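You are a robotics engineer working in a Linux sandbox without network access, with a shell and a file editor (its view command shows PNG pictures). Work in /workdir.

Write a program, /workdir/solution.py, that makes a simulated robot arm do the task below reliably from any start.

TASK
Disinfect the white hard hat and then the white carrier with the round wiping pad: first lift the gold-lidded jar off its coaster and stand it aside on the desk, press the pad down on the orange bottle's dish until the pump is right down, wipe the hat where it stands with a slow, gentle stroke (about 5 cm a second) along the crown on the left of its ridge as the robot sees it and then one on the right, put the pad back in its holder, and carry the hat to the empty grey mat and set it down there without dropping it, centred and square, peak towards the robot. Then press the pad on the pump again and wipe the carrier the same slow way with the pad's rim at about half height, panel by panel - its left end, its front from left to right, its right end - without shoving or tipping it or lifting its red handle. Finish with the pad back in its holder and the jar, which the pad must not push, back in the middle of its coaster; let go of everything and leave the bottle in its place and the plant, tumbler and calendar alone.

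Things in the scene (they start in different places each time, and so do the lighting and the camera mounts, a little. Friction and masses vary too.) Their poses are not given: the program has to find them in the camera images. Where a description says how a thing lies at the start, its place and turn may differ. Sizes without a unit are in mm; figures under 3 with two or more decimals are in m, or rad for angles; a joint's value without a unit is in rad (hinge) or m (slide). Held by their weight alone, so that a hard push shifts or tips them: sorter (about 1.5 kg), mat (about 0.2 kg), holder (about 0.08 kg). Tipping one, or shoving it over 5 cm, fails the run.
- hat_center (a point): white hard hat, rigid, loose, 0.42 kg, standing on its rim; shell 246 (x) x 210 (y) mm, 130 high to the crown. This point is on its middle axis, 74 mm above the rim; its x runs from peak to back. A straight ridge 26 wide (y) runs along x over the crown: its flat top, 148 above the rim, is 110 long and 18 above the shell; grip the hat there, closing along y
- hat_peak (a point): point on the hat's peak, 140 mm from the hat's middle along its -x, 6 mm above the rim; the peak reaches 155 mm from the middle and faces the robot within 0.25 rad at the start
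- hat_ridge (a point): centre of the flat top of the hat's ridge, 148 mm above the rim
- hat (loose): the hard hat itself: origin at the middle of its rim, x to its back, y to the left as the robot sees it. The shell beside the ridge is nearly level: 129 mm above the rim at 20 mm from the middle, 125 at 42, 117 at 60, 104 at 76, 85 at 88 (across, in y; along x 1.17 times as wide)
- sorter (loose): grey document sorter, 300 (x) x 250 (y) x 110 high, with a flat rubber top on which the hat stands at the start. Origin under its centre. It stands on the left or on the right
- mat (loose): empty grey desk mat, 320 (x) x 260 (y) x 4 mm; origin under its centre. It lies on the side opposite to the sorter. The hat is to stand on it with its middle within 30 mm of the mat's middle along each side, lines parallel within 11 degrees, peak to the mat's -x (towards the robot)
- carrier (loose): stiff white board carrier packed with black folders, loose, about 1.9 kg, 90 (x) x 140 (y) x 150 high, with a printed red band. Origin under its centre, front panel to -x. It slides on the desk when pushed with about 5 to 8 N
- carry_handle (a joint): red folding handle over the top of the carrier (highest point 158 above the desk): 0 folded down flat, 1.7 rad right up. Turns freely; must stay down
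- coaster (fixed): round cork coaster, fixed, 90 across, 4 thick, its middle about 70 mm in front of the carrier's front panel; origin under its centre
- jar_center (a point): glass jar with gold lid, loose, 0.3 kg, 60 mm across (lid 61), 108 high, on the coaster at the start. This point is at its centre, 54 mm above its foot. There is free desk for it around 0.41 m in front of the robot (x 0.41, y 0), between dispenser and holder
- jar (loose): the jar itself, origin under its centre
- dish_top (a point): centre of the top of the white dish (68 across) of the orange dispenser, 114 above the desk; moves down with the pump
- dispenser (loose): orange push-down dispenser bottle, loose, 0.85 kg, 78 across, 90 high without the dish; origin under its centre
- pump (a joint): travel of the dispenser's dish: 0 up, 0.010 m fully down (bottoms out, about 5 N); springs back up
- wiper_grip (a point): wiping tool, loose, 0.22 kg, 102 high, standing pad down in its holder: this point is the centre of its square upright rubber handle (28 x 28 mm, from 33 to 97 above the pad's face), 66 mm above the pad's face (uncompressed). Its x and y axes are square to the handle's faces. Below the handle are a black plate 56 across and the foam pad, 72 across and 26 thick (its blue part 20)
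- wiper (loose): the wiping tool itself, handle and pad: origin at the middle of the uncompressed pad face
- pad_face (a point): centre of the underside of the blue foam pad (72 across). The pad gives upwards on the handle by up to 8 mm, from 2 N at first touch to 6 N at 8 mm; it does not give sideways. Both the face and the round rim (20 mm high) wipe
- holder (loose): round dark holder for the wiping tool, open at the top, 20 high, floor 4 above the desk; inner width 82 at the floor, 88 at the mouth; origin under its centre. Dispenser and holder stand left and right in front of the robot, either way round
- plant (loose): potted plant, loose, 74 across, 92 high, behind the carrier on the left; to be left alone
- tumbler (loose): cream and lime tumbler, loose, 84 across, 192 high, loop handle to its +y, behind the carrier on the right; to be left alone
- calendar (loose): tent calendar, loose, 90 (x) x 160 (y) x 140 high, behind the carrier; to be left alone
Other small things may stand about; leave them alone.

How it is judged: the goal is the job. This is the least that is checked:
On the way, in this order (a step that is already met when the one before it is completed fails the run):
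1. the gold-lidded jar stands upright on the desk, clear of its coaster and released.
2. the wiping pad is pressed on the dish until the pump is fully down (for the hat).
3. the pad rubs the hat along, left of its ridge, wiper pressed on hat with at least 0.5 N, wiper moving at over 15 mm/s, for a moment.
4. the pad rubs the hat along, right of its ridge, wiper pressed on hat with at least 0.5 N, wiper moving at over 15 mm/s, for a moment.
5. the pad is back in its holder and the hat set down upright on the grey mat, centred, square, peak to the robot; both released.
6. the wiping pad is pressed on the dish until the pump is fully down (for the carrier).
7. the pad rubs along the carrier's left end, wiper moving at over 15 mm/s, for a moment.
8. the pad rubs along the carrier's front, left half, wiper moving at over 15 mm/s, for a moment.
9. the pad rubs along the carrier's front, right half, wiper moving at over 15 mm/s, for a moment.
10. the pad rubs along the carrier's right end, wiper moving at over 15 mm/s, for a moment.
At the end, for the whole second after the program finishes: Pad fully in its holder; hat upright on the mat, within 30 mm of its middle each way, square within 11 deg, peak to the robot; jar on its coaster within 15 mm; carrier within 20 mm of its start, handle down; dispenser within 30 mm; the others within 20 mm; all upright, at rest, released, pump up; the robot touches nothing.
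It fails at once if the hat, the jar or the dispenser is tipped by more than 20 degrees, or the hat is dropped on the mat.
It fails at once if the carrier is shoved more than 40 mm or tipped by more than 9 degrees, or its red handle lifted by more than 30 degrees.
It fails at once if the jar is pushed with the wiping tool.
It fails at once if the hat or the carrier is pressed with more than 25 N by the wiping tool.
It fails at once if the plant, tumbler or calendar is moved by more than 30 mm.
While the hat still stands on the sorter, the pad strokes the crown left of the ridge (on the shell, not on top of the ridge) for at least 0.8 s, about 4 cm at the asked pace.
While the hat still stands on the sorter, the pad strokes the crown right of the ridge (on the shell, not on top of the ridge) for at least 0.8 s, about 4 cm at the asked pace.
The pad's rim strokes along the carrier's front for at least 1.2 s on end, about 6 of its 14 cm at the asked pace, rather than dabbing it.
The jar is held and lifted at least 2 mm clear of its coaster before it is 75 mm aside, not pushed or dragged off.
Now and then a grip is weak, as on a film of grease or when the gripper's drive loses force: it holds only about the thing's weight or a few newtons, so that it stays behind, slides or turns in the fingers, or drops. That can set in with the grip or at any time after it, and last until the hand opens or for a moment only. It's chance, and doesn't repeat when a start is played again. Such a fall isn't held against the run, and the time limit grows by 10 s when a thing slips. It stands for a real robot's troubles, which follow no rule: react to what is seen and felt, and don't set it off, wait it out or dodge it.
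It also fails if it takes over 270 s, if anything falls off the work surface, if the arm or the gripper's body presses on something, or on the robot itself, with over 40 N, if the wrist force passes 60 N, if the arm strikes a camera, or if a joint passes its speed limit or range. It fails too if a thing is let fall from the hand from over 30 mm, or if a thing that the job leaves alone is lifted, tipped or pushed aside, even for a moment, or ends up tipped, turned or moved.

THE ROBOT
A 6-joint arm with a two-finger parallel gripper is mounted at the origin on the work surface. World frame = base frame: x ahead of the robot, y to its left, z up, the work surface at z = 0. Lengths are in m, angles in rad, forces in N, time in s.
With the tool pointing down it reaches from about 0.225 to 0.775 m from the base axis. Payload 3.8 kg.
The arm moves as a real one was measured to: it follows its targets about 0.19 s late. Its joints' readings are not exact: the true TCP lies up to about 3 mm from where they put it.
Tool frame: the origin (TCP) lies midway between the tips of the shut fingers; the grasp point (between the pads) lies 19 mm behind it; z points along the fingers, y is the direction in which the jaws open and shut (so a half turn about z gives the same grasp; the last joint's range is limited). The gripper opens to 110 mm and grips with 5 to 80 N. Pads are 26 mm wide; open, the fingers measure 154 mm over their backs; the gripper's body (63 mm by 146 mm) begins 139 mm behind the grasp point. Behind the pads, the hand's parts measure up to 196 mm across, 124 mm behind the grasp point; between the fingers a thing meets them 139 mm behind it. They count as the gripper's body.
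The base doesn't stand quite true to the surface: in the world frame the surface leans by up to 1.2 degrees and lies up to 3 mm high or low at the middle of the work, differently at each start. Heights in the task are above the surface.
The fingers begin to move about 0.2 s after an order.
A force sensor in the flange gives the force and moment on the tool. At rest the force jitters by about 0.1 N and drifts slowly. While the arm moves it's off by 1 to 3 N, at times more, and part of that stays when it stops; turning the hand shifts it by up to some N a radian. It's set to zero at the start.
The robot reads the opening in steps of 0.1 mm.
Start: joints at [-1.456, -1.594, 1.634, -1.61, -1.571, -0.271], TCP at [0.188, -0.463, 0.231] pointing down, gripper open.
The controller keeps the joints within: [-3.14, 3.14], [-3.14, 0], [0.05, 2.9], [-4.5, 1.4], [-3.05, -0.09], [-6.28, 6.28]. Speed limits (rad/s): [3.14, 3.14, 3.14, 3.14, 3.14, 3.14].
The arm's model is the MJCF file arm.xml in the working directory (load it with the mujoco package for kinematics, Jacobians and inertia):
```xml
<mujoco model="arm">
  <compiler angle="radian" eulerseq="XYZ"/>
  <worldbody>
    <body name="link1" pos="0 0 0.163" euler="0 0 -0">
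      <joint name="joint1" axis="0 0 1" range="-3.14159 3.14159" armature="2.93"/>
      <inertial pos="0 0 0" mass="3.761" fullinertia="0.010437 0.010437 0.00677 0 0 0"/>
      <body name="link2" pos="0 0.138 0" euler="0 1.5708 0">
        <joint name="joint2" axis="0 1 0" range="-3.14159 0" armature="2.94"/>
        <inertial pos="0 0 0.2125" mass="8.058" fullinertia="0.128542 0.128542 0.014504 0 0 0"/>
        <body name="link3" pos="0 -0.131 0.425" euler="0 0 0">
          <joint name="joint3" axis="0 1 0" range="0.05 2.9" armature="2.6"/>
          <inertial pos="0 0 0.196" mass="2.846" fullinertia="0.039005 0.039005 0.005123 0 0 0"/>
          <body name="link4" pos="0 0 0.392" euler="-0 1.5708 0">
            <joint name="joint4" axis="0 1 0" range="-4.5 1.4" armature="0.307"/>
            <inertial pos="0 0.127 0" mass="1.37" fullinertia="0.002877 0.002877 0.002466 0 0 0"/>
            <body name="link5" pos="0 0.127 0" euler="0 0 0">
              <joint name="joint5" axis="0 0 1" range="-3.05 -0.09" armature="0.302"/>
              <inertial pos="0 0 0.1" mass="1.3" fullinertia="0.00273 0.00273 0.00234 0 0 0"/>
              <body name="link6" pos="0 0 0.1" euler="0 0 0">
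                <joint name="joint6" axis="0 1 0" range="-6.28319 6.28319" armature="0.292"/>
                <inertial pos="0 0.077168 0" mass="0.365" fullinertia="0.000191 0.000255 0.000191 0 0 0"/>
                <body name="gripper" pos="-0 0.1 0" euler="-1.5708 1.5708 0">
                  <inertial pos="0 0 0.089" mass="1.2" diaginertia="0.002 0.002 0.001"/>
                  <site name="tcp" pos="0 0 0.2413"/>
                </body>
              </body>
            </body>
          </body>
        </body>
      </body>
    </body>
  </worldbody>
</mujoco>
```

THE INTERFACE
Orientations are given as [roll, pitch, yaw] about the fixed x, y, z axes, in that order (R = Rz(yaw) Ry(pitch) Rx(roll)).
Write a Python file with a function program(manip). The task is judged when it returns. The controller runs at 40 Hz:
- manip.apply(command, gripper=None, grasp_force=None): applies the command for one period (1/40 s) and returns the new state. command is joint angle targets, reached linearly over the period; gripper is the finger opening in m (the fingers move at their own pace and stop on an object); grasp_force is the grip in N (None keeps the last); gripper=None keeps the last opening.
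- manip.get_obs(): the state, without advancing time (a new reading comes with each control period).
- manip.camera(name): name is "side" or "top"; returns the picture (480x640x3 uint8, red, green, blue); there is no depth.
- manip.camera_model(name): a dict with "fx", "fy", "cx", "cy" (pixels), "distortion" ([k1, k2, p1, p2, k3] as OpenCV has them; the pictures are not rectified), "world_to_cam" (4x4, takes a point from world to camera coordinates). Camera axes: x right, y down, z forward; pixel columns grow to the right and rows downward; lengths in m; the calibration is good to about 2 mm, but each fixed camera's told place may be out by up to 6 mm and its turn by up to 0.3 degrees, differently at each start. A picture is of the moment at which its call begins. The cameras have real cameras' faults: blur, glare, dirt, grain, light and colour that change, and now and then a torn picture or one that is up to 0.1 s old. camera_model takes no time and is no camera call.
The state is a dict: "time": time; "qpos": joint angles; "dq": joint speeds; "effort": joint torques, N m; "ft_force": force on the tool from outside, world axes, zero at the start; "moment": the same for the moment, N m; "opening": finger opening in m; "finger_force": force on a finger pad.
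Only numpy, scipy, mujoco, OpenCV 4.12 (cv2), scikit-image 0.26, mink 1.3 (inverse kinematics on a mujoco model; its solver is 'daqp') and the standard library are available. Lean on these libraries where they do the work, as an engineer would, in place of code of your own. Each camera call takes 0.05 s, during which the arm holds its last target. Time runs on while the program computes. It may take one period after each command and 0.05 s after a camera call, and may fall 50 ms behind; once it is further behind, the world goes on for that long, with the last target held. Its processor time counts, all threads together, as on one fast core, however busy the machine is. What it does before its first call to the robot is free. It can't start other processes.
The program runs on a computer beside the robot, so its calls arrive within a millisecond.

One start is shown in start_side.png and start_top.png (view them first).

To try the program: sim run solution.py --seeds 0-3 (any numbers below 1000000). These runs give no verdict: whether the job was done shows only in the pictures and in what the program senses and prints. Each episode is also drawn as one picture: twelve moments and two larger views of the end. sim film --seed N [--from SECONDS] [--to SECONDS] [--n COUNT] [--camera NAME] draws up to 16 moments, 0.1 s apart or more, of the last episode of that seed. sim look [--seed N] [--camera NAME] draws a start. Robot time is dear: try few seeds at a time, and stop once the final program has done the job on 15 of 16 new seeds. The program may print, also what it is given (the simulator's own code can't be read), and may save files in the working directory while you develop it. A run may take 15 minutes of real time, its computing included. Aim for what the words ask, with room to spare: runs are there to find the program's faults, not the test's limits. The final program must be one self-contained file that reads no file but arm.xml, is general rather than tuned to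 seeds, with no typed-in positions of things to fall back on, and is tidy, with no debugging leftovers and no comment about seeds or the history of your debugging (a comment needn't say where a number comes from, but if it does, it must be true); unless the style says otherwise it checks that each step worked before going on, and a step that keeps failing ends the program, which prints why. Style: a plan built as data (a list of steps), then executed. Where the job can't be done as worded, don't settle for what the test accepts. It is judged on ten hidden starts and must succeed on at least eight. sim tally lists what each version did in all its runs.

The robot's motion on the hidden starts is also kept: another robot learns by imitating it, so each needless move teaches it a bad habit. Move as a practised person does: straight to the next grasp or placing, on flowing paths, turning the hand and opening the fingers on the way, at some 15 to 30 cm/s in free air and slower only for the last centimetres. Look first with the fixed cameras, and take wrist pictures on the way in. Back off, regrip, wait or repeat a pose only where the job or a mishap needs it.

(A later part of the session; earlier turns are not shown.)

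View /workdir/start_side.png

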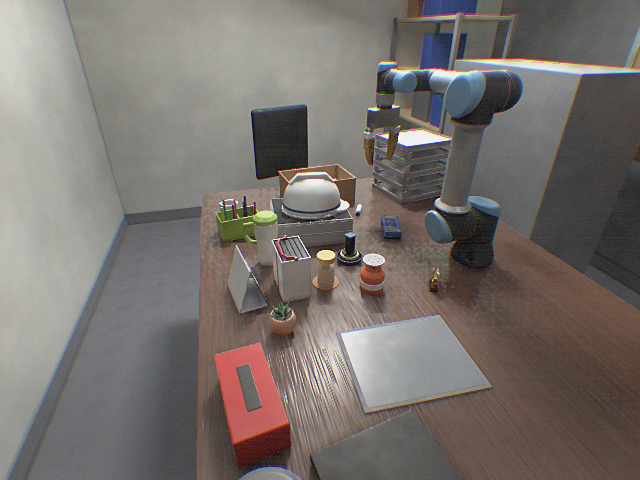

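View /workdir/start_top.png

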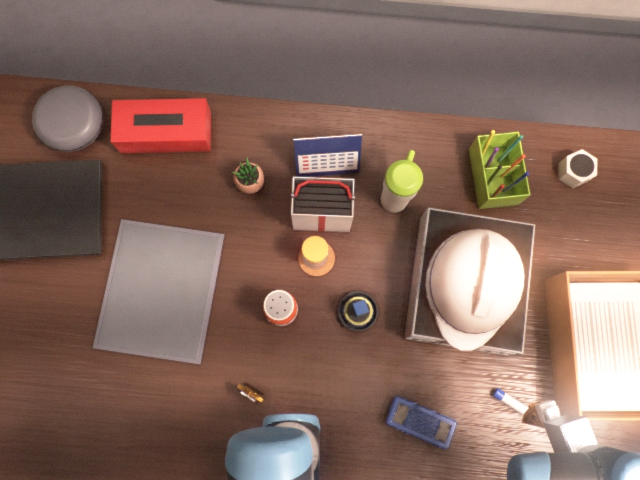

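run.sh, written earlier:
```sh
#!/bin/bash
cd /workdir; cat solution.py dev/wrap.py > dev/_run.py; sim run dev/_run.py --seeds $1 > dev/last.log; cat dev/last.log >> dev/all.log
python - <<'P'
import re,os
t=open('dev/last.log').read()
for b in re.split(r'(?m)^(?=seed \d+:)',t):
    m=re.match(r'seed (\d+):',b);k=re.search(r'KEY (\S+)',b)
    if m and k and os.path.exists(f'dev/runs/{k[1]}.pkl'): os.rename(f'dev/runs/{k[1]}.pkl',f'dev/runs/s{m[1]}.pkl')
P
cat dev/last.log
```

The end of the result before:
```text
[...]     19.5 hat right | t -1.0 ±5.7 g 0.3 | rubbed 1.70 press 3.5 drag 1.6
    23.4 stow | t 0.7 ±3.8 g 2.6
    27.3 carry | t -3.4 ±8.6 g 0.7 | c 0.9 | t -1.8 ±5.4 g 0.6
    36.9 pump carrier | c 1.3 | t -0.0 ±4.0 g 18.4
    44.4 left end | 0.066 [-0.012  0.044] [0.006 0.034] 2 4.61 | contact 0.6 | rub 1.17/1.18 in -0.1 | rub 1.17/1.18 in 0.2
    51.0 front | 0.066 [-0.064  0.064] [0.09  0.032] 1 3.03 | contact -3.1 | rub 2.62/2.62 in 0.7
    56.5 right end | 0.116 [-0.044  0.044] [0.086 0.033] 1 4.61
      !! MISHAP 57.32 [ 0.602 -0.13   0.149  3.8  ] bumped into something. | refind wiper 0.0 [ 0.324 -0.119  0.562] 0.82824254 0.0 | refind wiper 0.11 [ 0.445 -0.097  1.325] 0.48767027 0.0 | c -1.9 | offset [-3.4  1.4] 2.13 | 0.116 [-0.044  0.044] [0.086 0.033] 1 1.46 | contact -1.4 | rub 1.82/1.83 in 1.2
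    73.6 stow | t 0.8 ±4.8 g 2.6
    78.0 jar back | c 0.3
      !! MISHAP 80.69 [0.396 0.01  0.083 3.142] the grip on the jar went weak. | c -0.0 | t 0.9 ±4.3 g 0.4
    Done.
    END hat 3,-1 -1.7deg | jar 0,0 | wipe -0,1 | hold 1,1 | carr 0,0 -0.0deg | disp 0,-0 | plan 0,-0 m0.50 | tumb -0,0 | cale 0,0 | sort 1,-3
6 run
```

```bash
cd /workdir; ls pics | tail -8; python - <<'E'
import pickle,cv2,numpy as np
d=pickle.load(open('dev/runs/s15.pkl','rb'));d2=pickle.load(open('dev/runs/s61.pkl','rb'))
cv2.imwrite('dev/z.png',np.hstack([d['pics'][-1][2],d2['pics'][-1][2]])[...,::-1])
E
cd dev; python pl.py 15 28 54; cp z.png z2.png; cd ..; python - <<'E'
import pickle,cv2,numpy as np
d=pickle.load(open('dev/runs/s15.pkl','rb'));d2=pickle.load(open('dev/runs/s61.pkl','rb'))
cv2.imwrite('dev/z.png',cv2.resize(np.hstack([d['pics'][-1][2],d2['pics'][-1][2]])[...,::-1],None,fx=1.4,fy=1.4))
E
```

View /workdir/dev/z.png

View /workdir/dev/z2.png

```text
film_35_5.png
film_35_6.png
film_38_0.png
film_38_1.png
film_38_2.png
part_0_3.png
part_1_3.png
part_2_6.png
```

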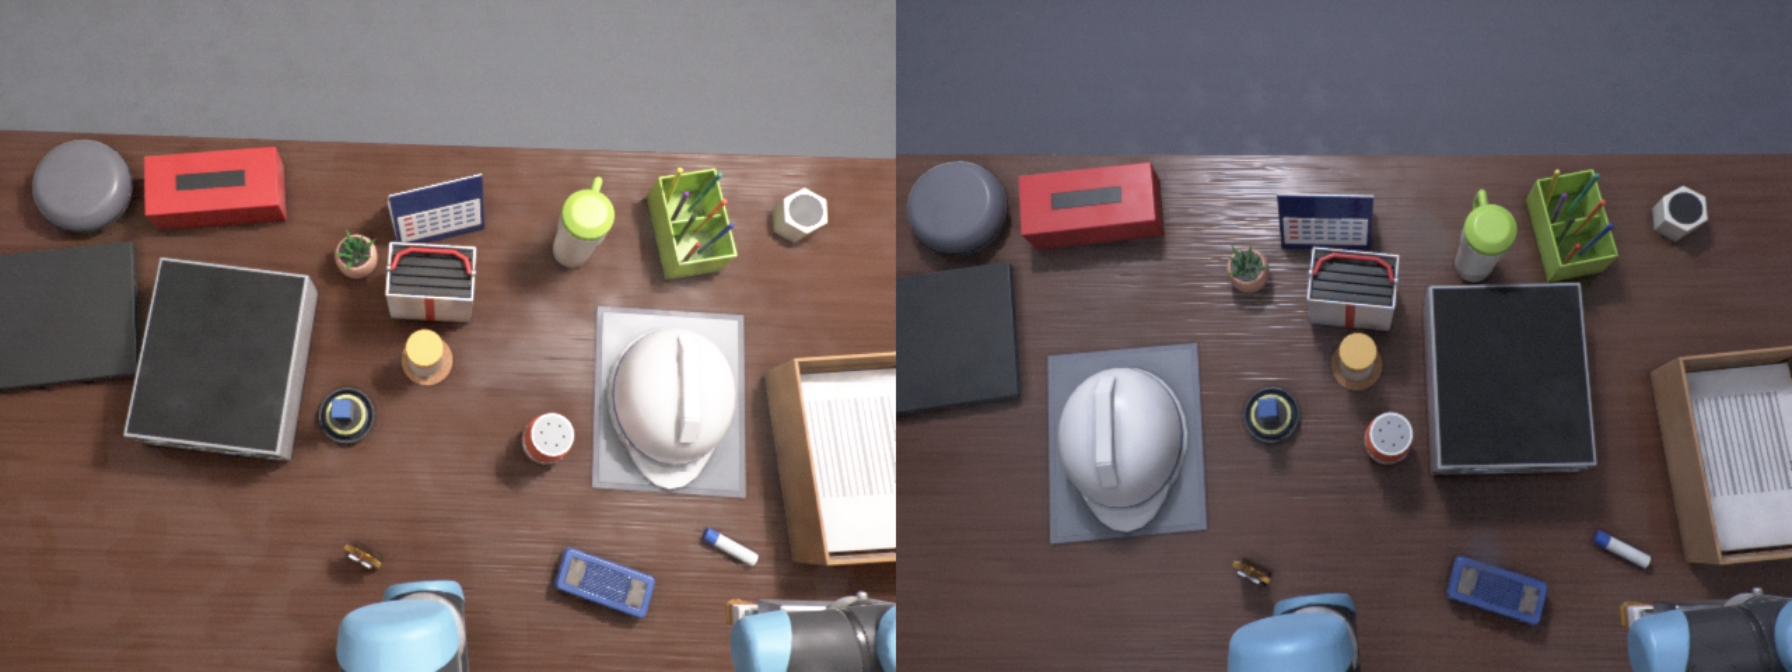

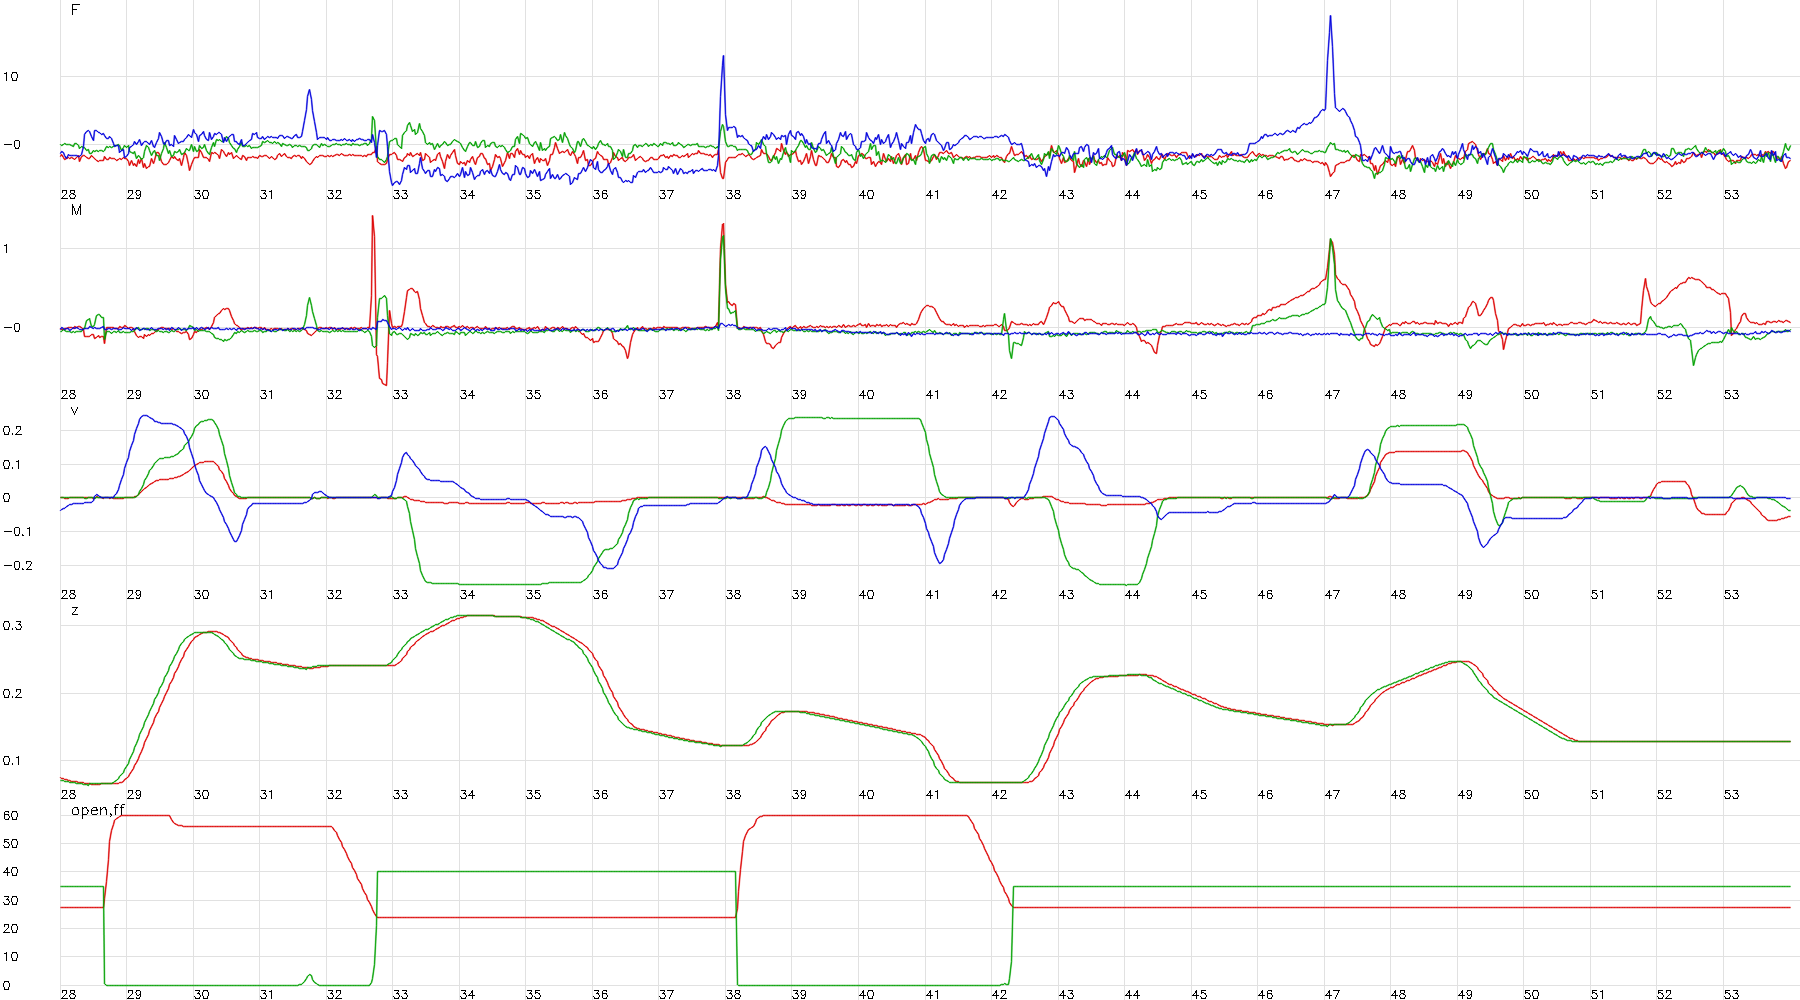

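```bash
cd /workdir; PYTHONPATH=dev python - <<'E'
from ed import *
e=Ed()
e.rep("if room.min() > min(.007, room[0], room[-1]) - .001:","if room.min() > max(min(.007, room[0], room[-1]) - .001, 0):")
e.between('    def come_down_beside','    def rub(','''    def come_down_beside(self, xy, out, height, yaw, speed):
        """Passes the carrier's top edge well wide of it, then closes in and lowers with care."""
        self.follow(self.arch(xy + .016 * out, .142, yaw) + [self.pose_for(xy, .128, yaw)],
                    end_speed=speed)
        lowest = self.level(xy, height)[0]
        if self.feel_down(4., lowest + .003, speed, lowest)[1] is not None:
            raise Mishap("the pad met something on its way down")

    def feel_for(self, middle, out):
        """Creeps up to a panel, and corrects the pad's offset in the hand by where it is met.
        Returns the wrist moment from before the touch."""
        arm = self.arm
        arm.hold(.2)
        zero = arm.moment(3)
        while self.sideways(zero, GRIPS["wiper"].depth) @ out < .5:
            arm.nudge(-.011 * DT * out)
            if (middle - self.foot()[0]) @ out > .014:
                raise Slip("did not feel the carrier")
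        arm.stop_at(arm.target + np.r_[((arm.pose - arm.target)[:2] @ out - .0001) * out, 0, 0])
        print("   contact %.1f" % ((self.foot()[0] - middle) @ out * 1e3))  # DEV
        self.held.offset += .4 * ((middle - self.foot()[0]) @ out) * (out @ unit(arm.target[3]))
        return zero

''')
e.between('            self.come_down_beside(start','    def withdraw','''            self.come_down_beside(start, out, height, yaw, .12 if room[first] > .02 else .06)
        self.wall = middle, out
        zero = self.feel_for(middle, out)
        longest = max([self.rub(out, along, middle + goal * along, zero) for goal in goals])
        if longest < min(1.6, .6 * np.ptp(s) / WIPE):
            raise Slip("the pad lost touch with the carrier")
        away = np.clip(room[-1] / 2, .002, .007) * out
        self.follow([arm.target + np.r_[away, 0, 0]], speed=.04, end_speed=.03)
        self.wall, self.beside = None, panel

    def recover(self, name, look):
        """Draws back from the carrier before anything else."""
        self.beside, wall, self.wall = None, self.wall, None
        if wall and self.held:
            self.held.secure = False
            self.arm.brake()
            middle, out = wall
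            away = max((middle - self.foot()[0]) @ out + .003, .003) * out
            self.follow([self.arm.target + np.r_[away, 0, 0]], speed=.04)
        super().recover(name, look)

''')
e.rep('''        self.beside = None              # the panel that the pad has just left
''','''        self.wall = None                # middle and outward direction of the panel being wiped
        self.beside = None              # the panel that the pad has just left
''')
e.rep('arm, held, panel, carrier = self.arm, self.held, PANELS[name]','arm, panel, carrier = self.arm, PANELS[name]')
e.rep("look, job.beside = False, None","look = False")
e.rep('''                raise Mishap(f"the {held.name} fell from the fingers")''','''                self.dropped = True
                raise Mishap(f"the {held.name} fell from the fingers")''')
e.rep('''        self.free_force = 0. ''','''        self.dropped = False            # only the camera can tell where the thing is
        self.free_force = 0. ''')
e.rep('''            if not any(self.scene.update(View(self.manip, 3), name) for _ in range(2)):
                raise Failure(f"the {name} is nowhere to be seen standing upright")
''','''            found = any(self.scene.update(View(self.manip, 3), name) for _ in range(2))
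            if self.dropped and not found:
                raise Failure(f"the {name} is nowhere to be seen standing upright")
            self.dropped = False
''')
e.save()
s=open('dev/wrap.py').read()
s=s.replace("    class M:\n","""    import os
    key='%.5f'%manip.camera_model('top')['world_to_cam'][0][3]
    F=eval(open('dev/fault.txt').read()).get(key,[]) if os.path.exists('dev/fault.txt') else []
    st=dict(step=None,t=0,on=None,until=0)
    _ex=execute
    def ex(job,step):
        st['step']=step.what;st['t']=0;_ex(job,step)
    globals()['execute']=ex
    def fault(g,f):
        j=J[0]
        if j.held: st['t']+=DT
        for x in F:
            if x[0] in st['step'] and st['t']>x[1] and j.held and not st['on']:
                F.remove(x);st['on']=x[2];st['until']=12;st['w']=j.held.opening;print('   INJECT',x[2],j.arm.pose.round(3))
        if st['on']=='weak':
            if g>0: st['on']=None
            else: f=5
        if st['on']=='drop':
            g=st['w']+.004;st['until']-=1
            if st['until']==0: st['on']=None
        return g,f
    class M:
""").replace("o=manip.apply(q,g,f)","g,f=fault(g,f);o=manip.apply(q,g,f)")
open('dev/wrap.py','w').write(s)
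import pickle
k=lambda s:'%.5f'%pickle.load(open(f'dev/cap/s{s}.pkl','rb'))['top_m']['world_to_cam'][0][3]
open('dev/fault.txt','w').write(repr({
 k(9):[('jar aside',.7,'weak'),('right of its',3,'weak'),('carry the hat',2.4,'weak'),("carrier's front",3.5,'weak')],
 k(11):[('jar aside',.6,'drop'),('carry the hat',.9,'weak'),('for the carrier',1.2,'weak'),('back on its',.7,'drop')],
 k(12):[('pad for the hat',.5,'drop'),("carrier's front",.7,'drop')]}))
E
dev/run.sh 9,11,12 | sed 's/ | /\n        /g' | grep -v "^ *\(c \|offset\|rub\|contact\|0.066\)"
```

```text
seed 9: ran (109.06 s, 0.71 s of it while the program computed)
 {'wrist_N': 16.36, 'joint_speed': 0.59}
    0.0 park
        INJECT weak [ 0.44  -0.007  0.133  3.142]
      !! MISHAP 5.03 [ 4.220e-01 -2.000e-03  1.310e-01  3.142e+00] the grip on the jar went weak.
    7.2 pump hat
      !! MISHAP 10.38 [0.444 0.166 0.127 4.11 ] the grip on the wiper went weak.
        t 0.8 ±9.2 g 18.4
    21.1 hat left
        t 0.1 ±6.3 g 0.7
    25.4 hat right
        t -2.8 ±5.6 g 0.6
        INJECT weak [ 0.544 -0.419  0.294  2.539]
      !! MISHAP 28.45 [ 0.541 -0.419  0.294  2.539] the grip on the wiper went weak.
        t -3.6 ±6.1 g 0.3
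    42.2 stow
        t 0.0 ±6.3 g 2.2
    46.6 carry
        t -0.2 ±8.6 g 0.7
        INJECT weak [0.495 0.135 0.314 3.17 ]
      !! MISHAP 54.00 [0.493 0.154 0.312 3.174] the grip on the hat went weak.
    56.9 pump carrier
        t 1.3 ±4.1 g 19.1
    64.7 left end
    70.5 front
        INJECT weak [ 5.030e-01 -3.000e-03  1.270e-01  3.096e+00]
      !! MISHAP 74.08 [ 0.503 -0.006  0.127  3.096] the grip on the wiper went weak.
    88.0 right end
    94.0 stow
        t 0.7 ±3.9 g 2.6
    98.5 jar back
        t 0.6 ±3.8 g 0.4
    Done.
    END hat -4,1 -3.9deg m0.37
        jar -0,1 m0.54
        wipe -0,1
        hold -0,0
        carr 0,-0 0.1deg
        disp -0,0
        plan -1,-0
        tumb -0,0
        cale 0,-1
        sort 0,-0
seed 11: ran (107.39 s, 0.69 s of it while the program computed)
 {'wrist_N': 16.15, 'joint_speed': 0.54}
    0.0 park
      !! MISHAP 4.23 [ 0.478 -0.058  0.091  3.142] the grip on the jar went weak.
        INJECT drop [ 0.478 -0.058  0.092  3.142]
        t -0.7 ±4.6 g 0.6
    9.2 pump hat
        t 1.0 ±9.5 g 18.4
    17.0 hat left
        t 0.0 ±5.5 g 0.7
    22.8 hat right
        t -3.0 ±4.0 g 0.7
    26.7 stow
        t 0.7 ±3.8 g 1.5
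    29.7 carry
        t -5.1 ±8.9 g 1.0
        INJECT weak [0.465 0.264 0.285 3.068]
      !! MISHAP 34.98 [0.467 0.245 0.288 3.068] the grip on the hat went weak.
        t -0.9 ±5.1 g 1.0
        t 1.1 ±7.1 g 0.7
    45.8 pump carrier
        INJECT weak [0.428 0.005 0.222 4.712]
      !! MISHAP 51.21 [ 0.423 -0.014  0.223  4.712] the grip on the wiper went weak.
        t -0.5 ±3.8 g 18.0
    61.6 left end
    68.1 front
    73.1 right end
    77.3 stow
        t 1.7 ±4.7 g 2.6
    81.0 jar back
        INJECT drop [ 0.442 -0.02   0.128  3.142]
      !! MISHAP 84.48 [ 0.485 -0.052  0.123  3.141] the grip on the jar went weak.
      !! MISHAP 84.78 [ 0.491 -0.057  0.122  3.142] the jar fell from the fingers.
        refind jar 0.0 [0.445 0.121 0.   ] 0.6973316 0.004
        refind jar 0.11 [ 0.431  0.111 -0.   ] 0.8376387 0.004
      !! MISHAP 92.26 [0.454 0.121 0.085 3.142] the fingers closed to 26 mm on the jar.
        refind jar 0.0 [ 0.492 -0.055 -0.   ] 0.7747033 0.004
        refind jar 0.11 [0.431 0.107 0.   ] 0.86177737 0.004
        t 0.4 ±3.8 g 0.6
    Done.
    END hat 4,-0 3.2deg
        jar -1,1
        wipe 1,-5
        hold 1,-2
        carr 0,0 -0.2deg
        disp 0,-0
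        plan 0,0
        tumb -0,0 m0.42
        cale -0,-0
        sort 0,-0
seed 12: ran (17.15 s, 1.05 s of it while the program computed)
 {'wrist_N': 10.3, 'joint_speed': 0.34}
    0.0 park
        t -1.0 ±5.5 g 0.4
    7.7 pump hat
        INJECT drop [ 0.471 -0.13   0.115  2.036]
      !! MISHAP 11.12 [ 0.467 -0.102  0.178  2.035] the grip on the wiper went weak.
      !! MISHAP 11.43 [ 0.461 -0.07   0.212  2.036] the wiper fell from the fingers.
        refind wiper 0.0 [ 0.428  0.2   -0.915] 0.39667115 0.0
        refind wiper 0.11 [ 0.416  0.186 -0.692] 0.4847845 0.0
        refind wiper 0.0 [0.428 0.2   0.044] 0.39625728 0.0
        refind wiper 0.11 [ 0.416  0.187 -0.68 ] 0.49009052 0.0
    Stopped, could not pump hat: the wiper is nowhere to be seen standing upright.
    END hat 31,-30 1.5deg m0.31
        jar -29,6 m0.39
        wipe -4,1 m0.17
        hold 0,-1 m0.52
        carr 0,0 0.0deg
        disp 0,-0
        plan 0,0
        tumb -0,0
        cale 0,0
        sort -0,0
3 run
```

```bash
cd /workdir; python - <<'E'
import pickle,cv2,numpy as np
d=pickle.load(open('dev/runs/s12.pkl','rb'))
cv2.imwrite('dev/z.png',cv2.resize(d['pics'][-1][2][180:400,180:480,::-1],None,fx=3,fy=3,interpolation=cv2.INTER_CUBIC))
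np.set_printoptions(precision=2,suppress=True,linewidth=200)
L=pickle.load(open('dev/runs/s9.pkl','rb'))['log']
for l in L[::3]:
    if 9.6<l['time']<12.8: print('%.2f'%l['time'],l['p'][:3]*1000,l['ft_force'][2].round(1),'%.1f %.1f'%(l['opening']*1000,l['finger_force']))
E
```

View /workdir/dev/z.png

```text
9.65 [447.48 165.87  65.98] -0.4 33.0 0.0
9.72 [445.32 167.36  65.98] 0.1 29.3 1.7
9.80 [444.02 168.27  66.03] -0.1 27.3 35.0
9.88 [443.73 168.48  66.03] -0.2 27.3 35.0
9.95 [443.59 168.51  66.09] -3.3 27.3 35.0
10.03 [443.27 168.52  67.43] -4.8 27.3 35.0
10.10 [443.19 168.52  72.15] -3.9 27.3 35.0
10.18 [443.27 168.52  80.73] -4.0 27.3 35.0
10.25 [443.47 168.54  93.2 ] -4.6 27.3 35.0
10.32 [443.8  168.28 109.47] -3.5 27.2 22.9
10.40 [444.19 165.73 127.26] -2.2 27.5 15.8
10.47 [444.33 159.41 143.71] -2.1 26.4 35.0
10.55 [444.38 152.68 156.29] -0.7 26.4 35.0
10.62 [444.2  149.   162.75] -2.2 26.4 35.0
10.70 [443.04 147.9  164.1 ] -2.7 26.4 35.0
10.78 [439.44 147.17 163.34] -1.9 26.4 35.0
10.85 [432.51 146.11 161.36] -1.1 26.4 35.0
10.93 [422.05 144.57 158.29] -2.2 26.4 35.0
11.00 [407.96 142.5  154.15] -2.7 26.4 35.0
11.07 [390.95 140.03 149.09] -2.3 26.4 35.0
11.15 [374.16 137.63 143.54] -2.7 26.4 35.0
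11.22 [360.4  135.71 137.95] -3.3 26.4 35.0
11.30 [350.81 134.37 132.21] -1.2 26.4 35.0
11.38 [345.54 133.62 124.45] -2.6 26.4 35.0
11.45 [342.97 133.29 115.8 ] -3.1 26.4 35.0
11.53 [342.2  133.2  109.75] -2.3 26.4 35.0
11.60 [342.1  133.17 105.92] -2.2 26.4 35.0
11.68 [342.09 133.17 102.62] -2.8 26.4 35.0
11.75 [342.08 133.17  99.42] -2.9 26.4 35.0
11.82 [342.07 133.17  96.26] -2.5 26.4 35.0
11.90 [342.07 133.17  93.1 ] -2.2 26.4 35.0
11.97 [342.07 133.17  89.95] -2.2 26.4 35.0
12.05 [342.06 133.17  86.8 ] -2.4 26.4 35.0
12.12 [342.06 133.17  83.65] -2.5 26.4 35.0
12.20 [342.07 133.17  80.5 ] -2.2 26.4 35.0
12.28 [342.06 133.17  77.35] -2.4 26.4 35.0
12.35 [342.18 133.22  74.29] 1.6 26.4 35.0
12.43 [342.31 133.27  71.81] 2.7 26.4 35.0
12.50 [342.17 133.28  70.86] 2.7 26.4 35.0
12.57 [342.36 133.27  71.73] 2.1 26.4 35.0
12.65 [342.38 133.26  71.91] 1.4 29.5 1.2
12.72 [342.24 133.19  71.85] -0.1 50.2 0.0
```

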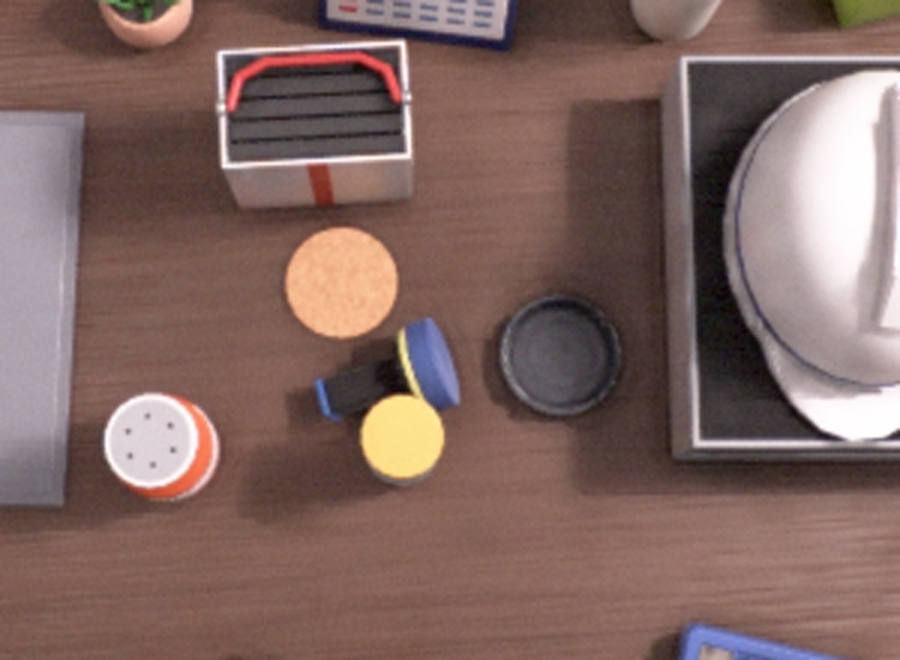

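```bash
cd /workdir; rm dev/fault.txt; PYTHONPATH=dev python - <<'E'
from ed import *
e=Ed()
e.rep('''    def search(self, outlines, area, yaws):
        """The best (x, y, yaw) in the area (x0, x1, y0, y1), and its match from 0 to 1."""''','''    def search(self, outlines, area, yaws, taken):
        """The best (x, y, yaw) in the area (x0, x1, y0, y1), and its match from 0 to 1.
        taken(points), if given, rules out places."""''')
e.rep('''        best, best_match = None, -np.inf
        for yaw in yaws:
            match = np.zeros((nx, ny), np.float32)
''','''        handicap = taken(grid[rim:-rim, rim:-rim]) if taken else np.zeros((nx, ny))
        best, best_match = None, -np.inf
        for yaw in yaws:
            match = -np.float32(handicap)
''')
e.rep("def find(self, name, area, yaws=(0,), base=0.):","def find(self, name, area, yaws=(0,), base=0., taken=None):")
e.s=e.s.replace("self.search(outlines, area, yaws)","self.search(outlines, area, yaws, taken)")
e.between('    def update(self','# ---------------------------------------------------------------------------------',
'''    def update(self, view, name):
        """Looks for a thing round where it was lost or left, and for those it may have pushed.
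        Says whether it was found standing upright."""
        for other, yaws in (("carrier", fan(.12, .06)), ("holder", 0), ("dispenser", 0)):
            old = self.seen[other]
            seen, match = view.find(other, around(old, .03), np.atleast_1d(old[2] + yaws))
            if match > .55:
                self.seen[other] = seen
        yaws = {"jar": (0,), "wiper": fan(.78, .26), "hat": fan(.8, .1)}[name]
        area = around(self.pose(name), .13)
        least = best = .45 if name == "hat" else .6
        for level in (0., SORTER_TOP):
            seen, match = view.find(name, area, yaws, level,
                                    lambda points: self.room(points, level + .025, [name]) < .025)
            xy = self.corrected(seen)[:2]
            base = max((top for other, top in SUPPORTS.items()
                        if self.room(xy, 0, set(BULK) - {other}) <= 0), default=0.)
            print("   refind", name, level, seen.round(3), match, base)  # DEV
            if match > best and abs(base - level) < .01:
                best, self.seen[name], self.base[name] = match, seen, base
                self.placed.pop(name, None)
        return best > least


''')
e.rep('''                self.dropped = True
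''','''                self.dropped = True
                self.scene.place(held.name, arm.pose[:2], arm.pose[3] + held.yaw, 0.)
''')
e.rep('''        first, goals = 0, s[[-1]]
''','''        if height > HALF_HEIGHT:
            print(f"No room at half height beside the carrier's {name}: wiping it higher up.")
        first, goals = 0, s[[-1]]
''')
e.rep("(.066, .098, .116, .120)","(HALF_HEIGHT, .098, .116, .120)")
e.rep('''FREE_DESK = ''','''HALF_HEIGHT = .066                      # of the pad's face, with its rim half way up the carrier
FREE_DESK = ''')
e.save()
import mujoco,numpy as np
from scipy.optimize import least_squares
m=mujoco.MjModel.from_xml_path('arm.xml');d=mujoco.MjData(m)
for z in(.13,.25,.3,.33,.36,.39):
  for q3 in(.05,.35):
    def f(x):
        d.qpos[:]=[0,x[0],q3,-np.pi/2-x[0]-q3,-np.pi/2,0];mujoco.mj_kinematics(m,d);return d.site_xpos[0][2]-z
    least_squares(f,[-.5]);print(z,q3,np.hypot(*d.site_xpos[0][:2]).round(3),end='   ')
  print()
import glob,pickle
for f in glob.glob('dev/runs/s*.pkl'):
    q=np.array([l['qpos'] for l in pickle.load(open(f,'rb'))['log']]);print(f[9:-4],q[:,2].min().round(2),q[:,5].min().round(1),q[:,5].max().round(1),end=' ; ')
E
```

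```text
0.13 0.05 0.867   0.13 0.35 0.854   
0.25 0.05 0.807   0.25 0.35 0.792   
0.3 0.05 0.774   0.3 0.35 0.759   
0.33 0.05 0.751   0.33 0.35 0.736   
0.36 0.05 0.727   0.36 0.35 0.711   
0.39 0.05 0.7   0.39 0.35 0.683   
s5 0.65 -2.0 3.6 ; s6 0.83 -5.0 1.6 ; s15 0.14 -2.2 0.5 ; s7 0.68 -3.1 1.4 ; s12 1.62 -0.4 0.7 ; s61 0.7 -2.3 1.3 ; s9 0.24 -2.2 0.6 ; s51 0.58 -2.1 0.4 ; s8 0.97 -2.0 1.6 ; s20 0.31 -2.3 1.5 ; s3 0.41 -5.3 0.5 ; s1 0.45 -2.3 1.0 ; s11 0.9 -2.2 1.4 ; s0 0.52 -2.1 1.2 ; s2 0.55 -2.1 1.1 ; s46 0.75 -2.1 1.8 ;
```

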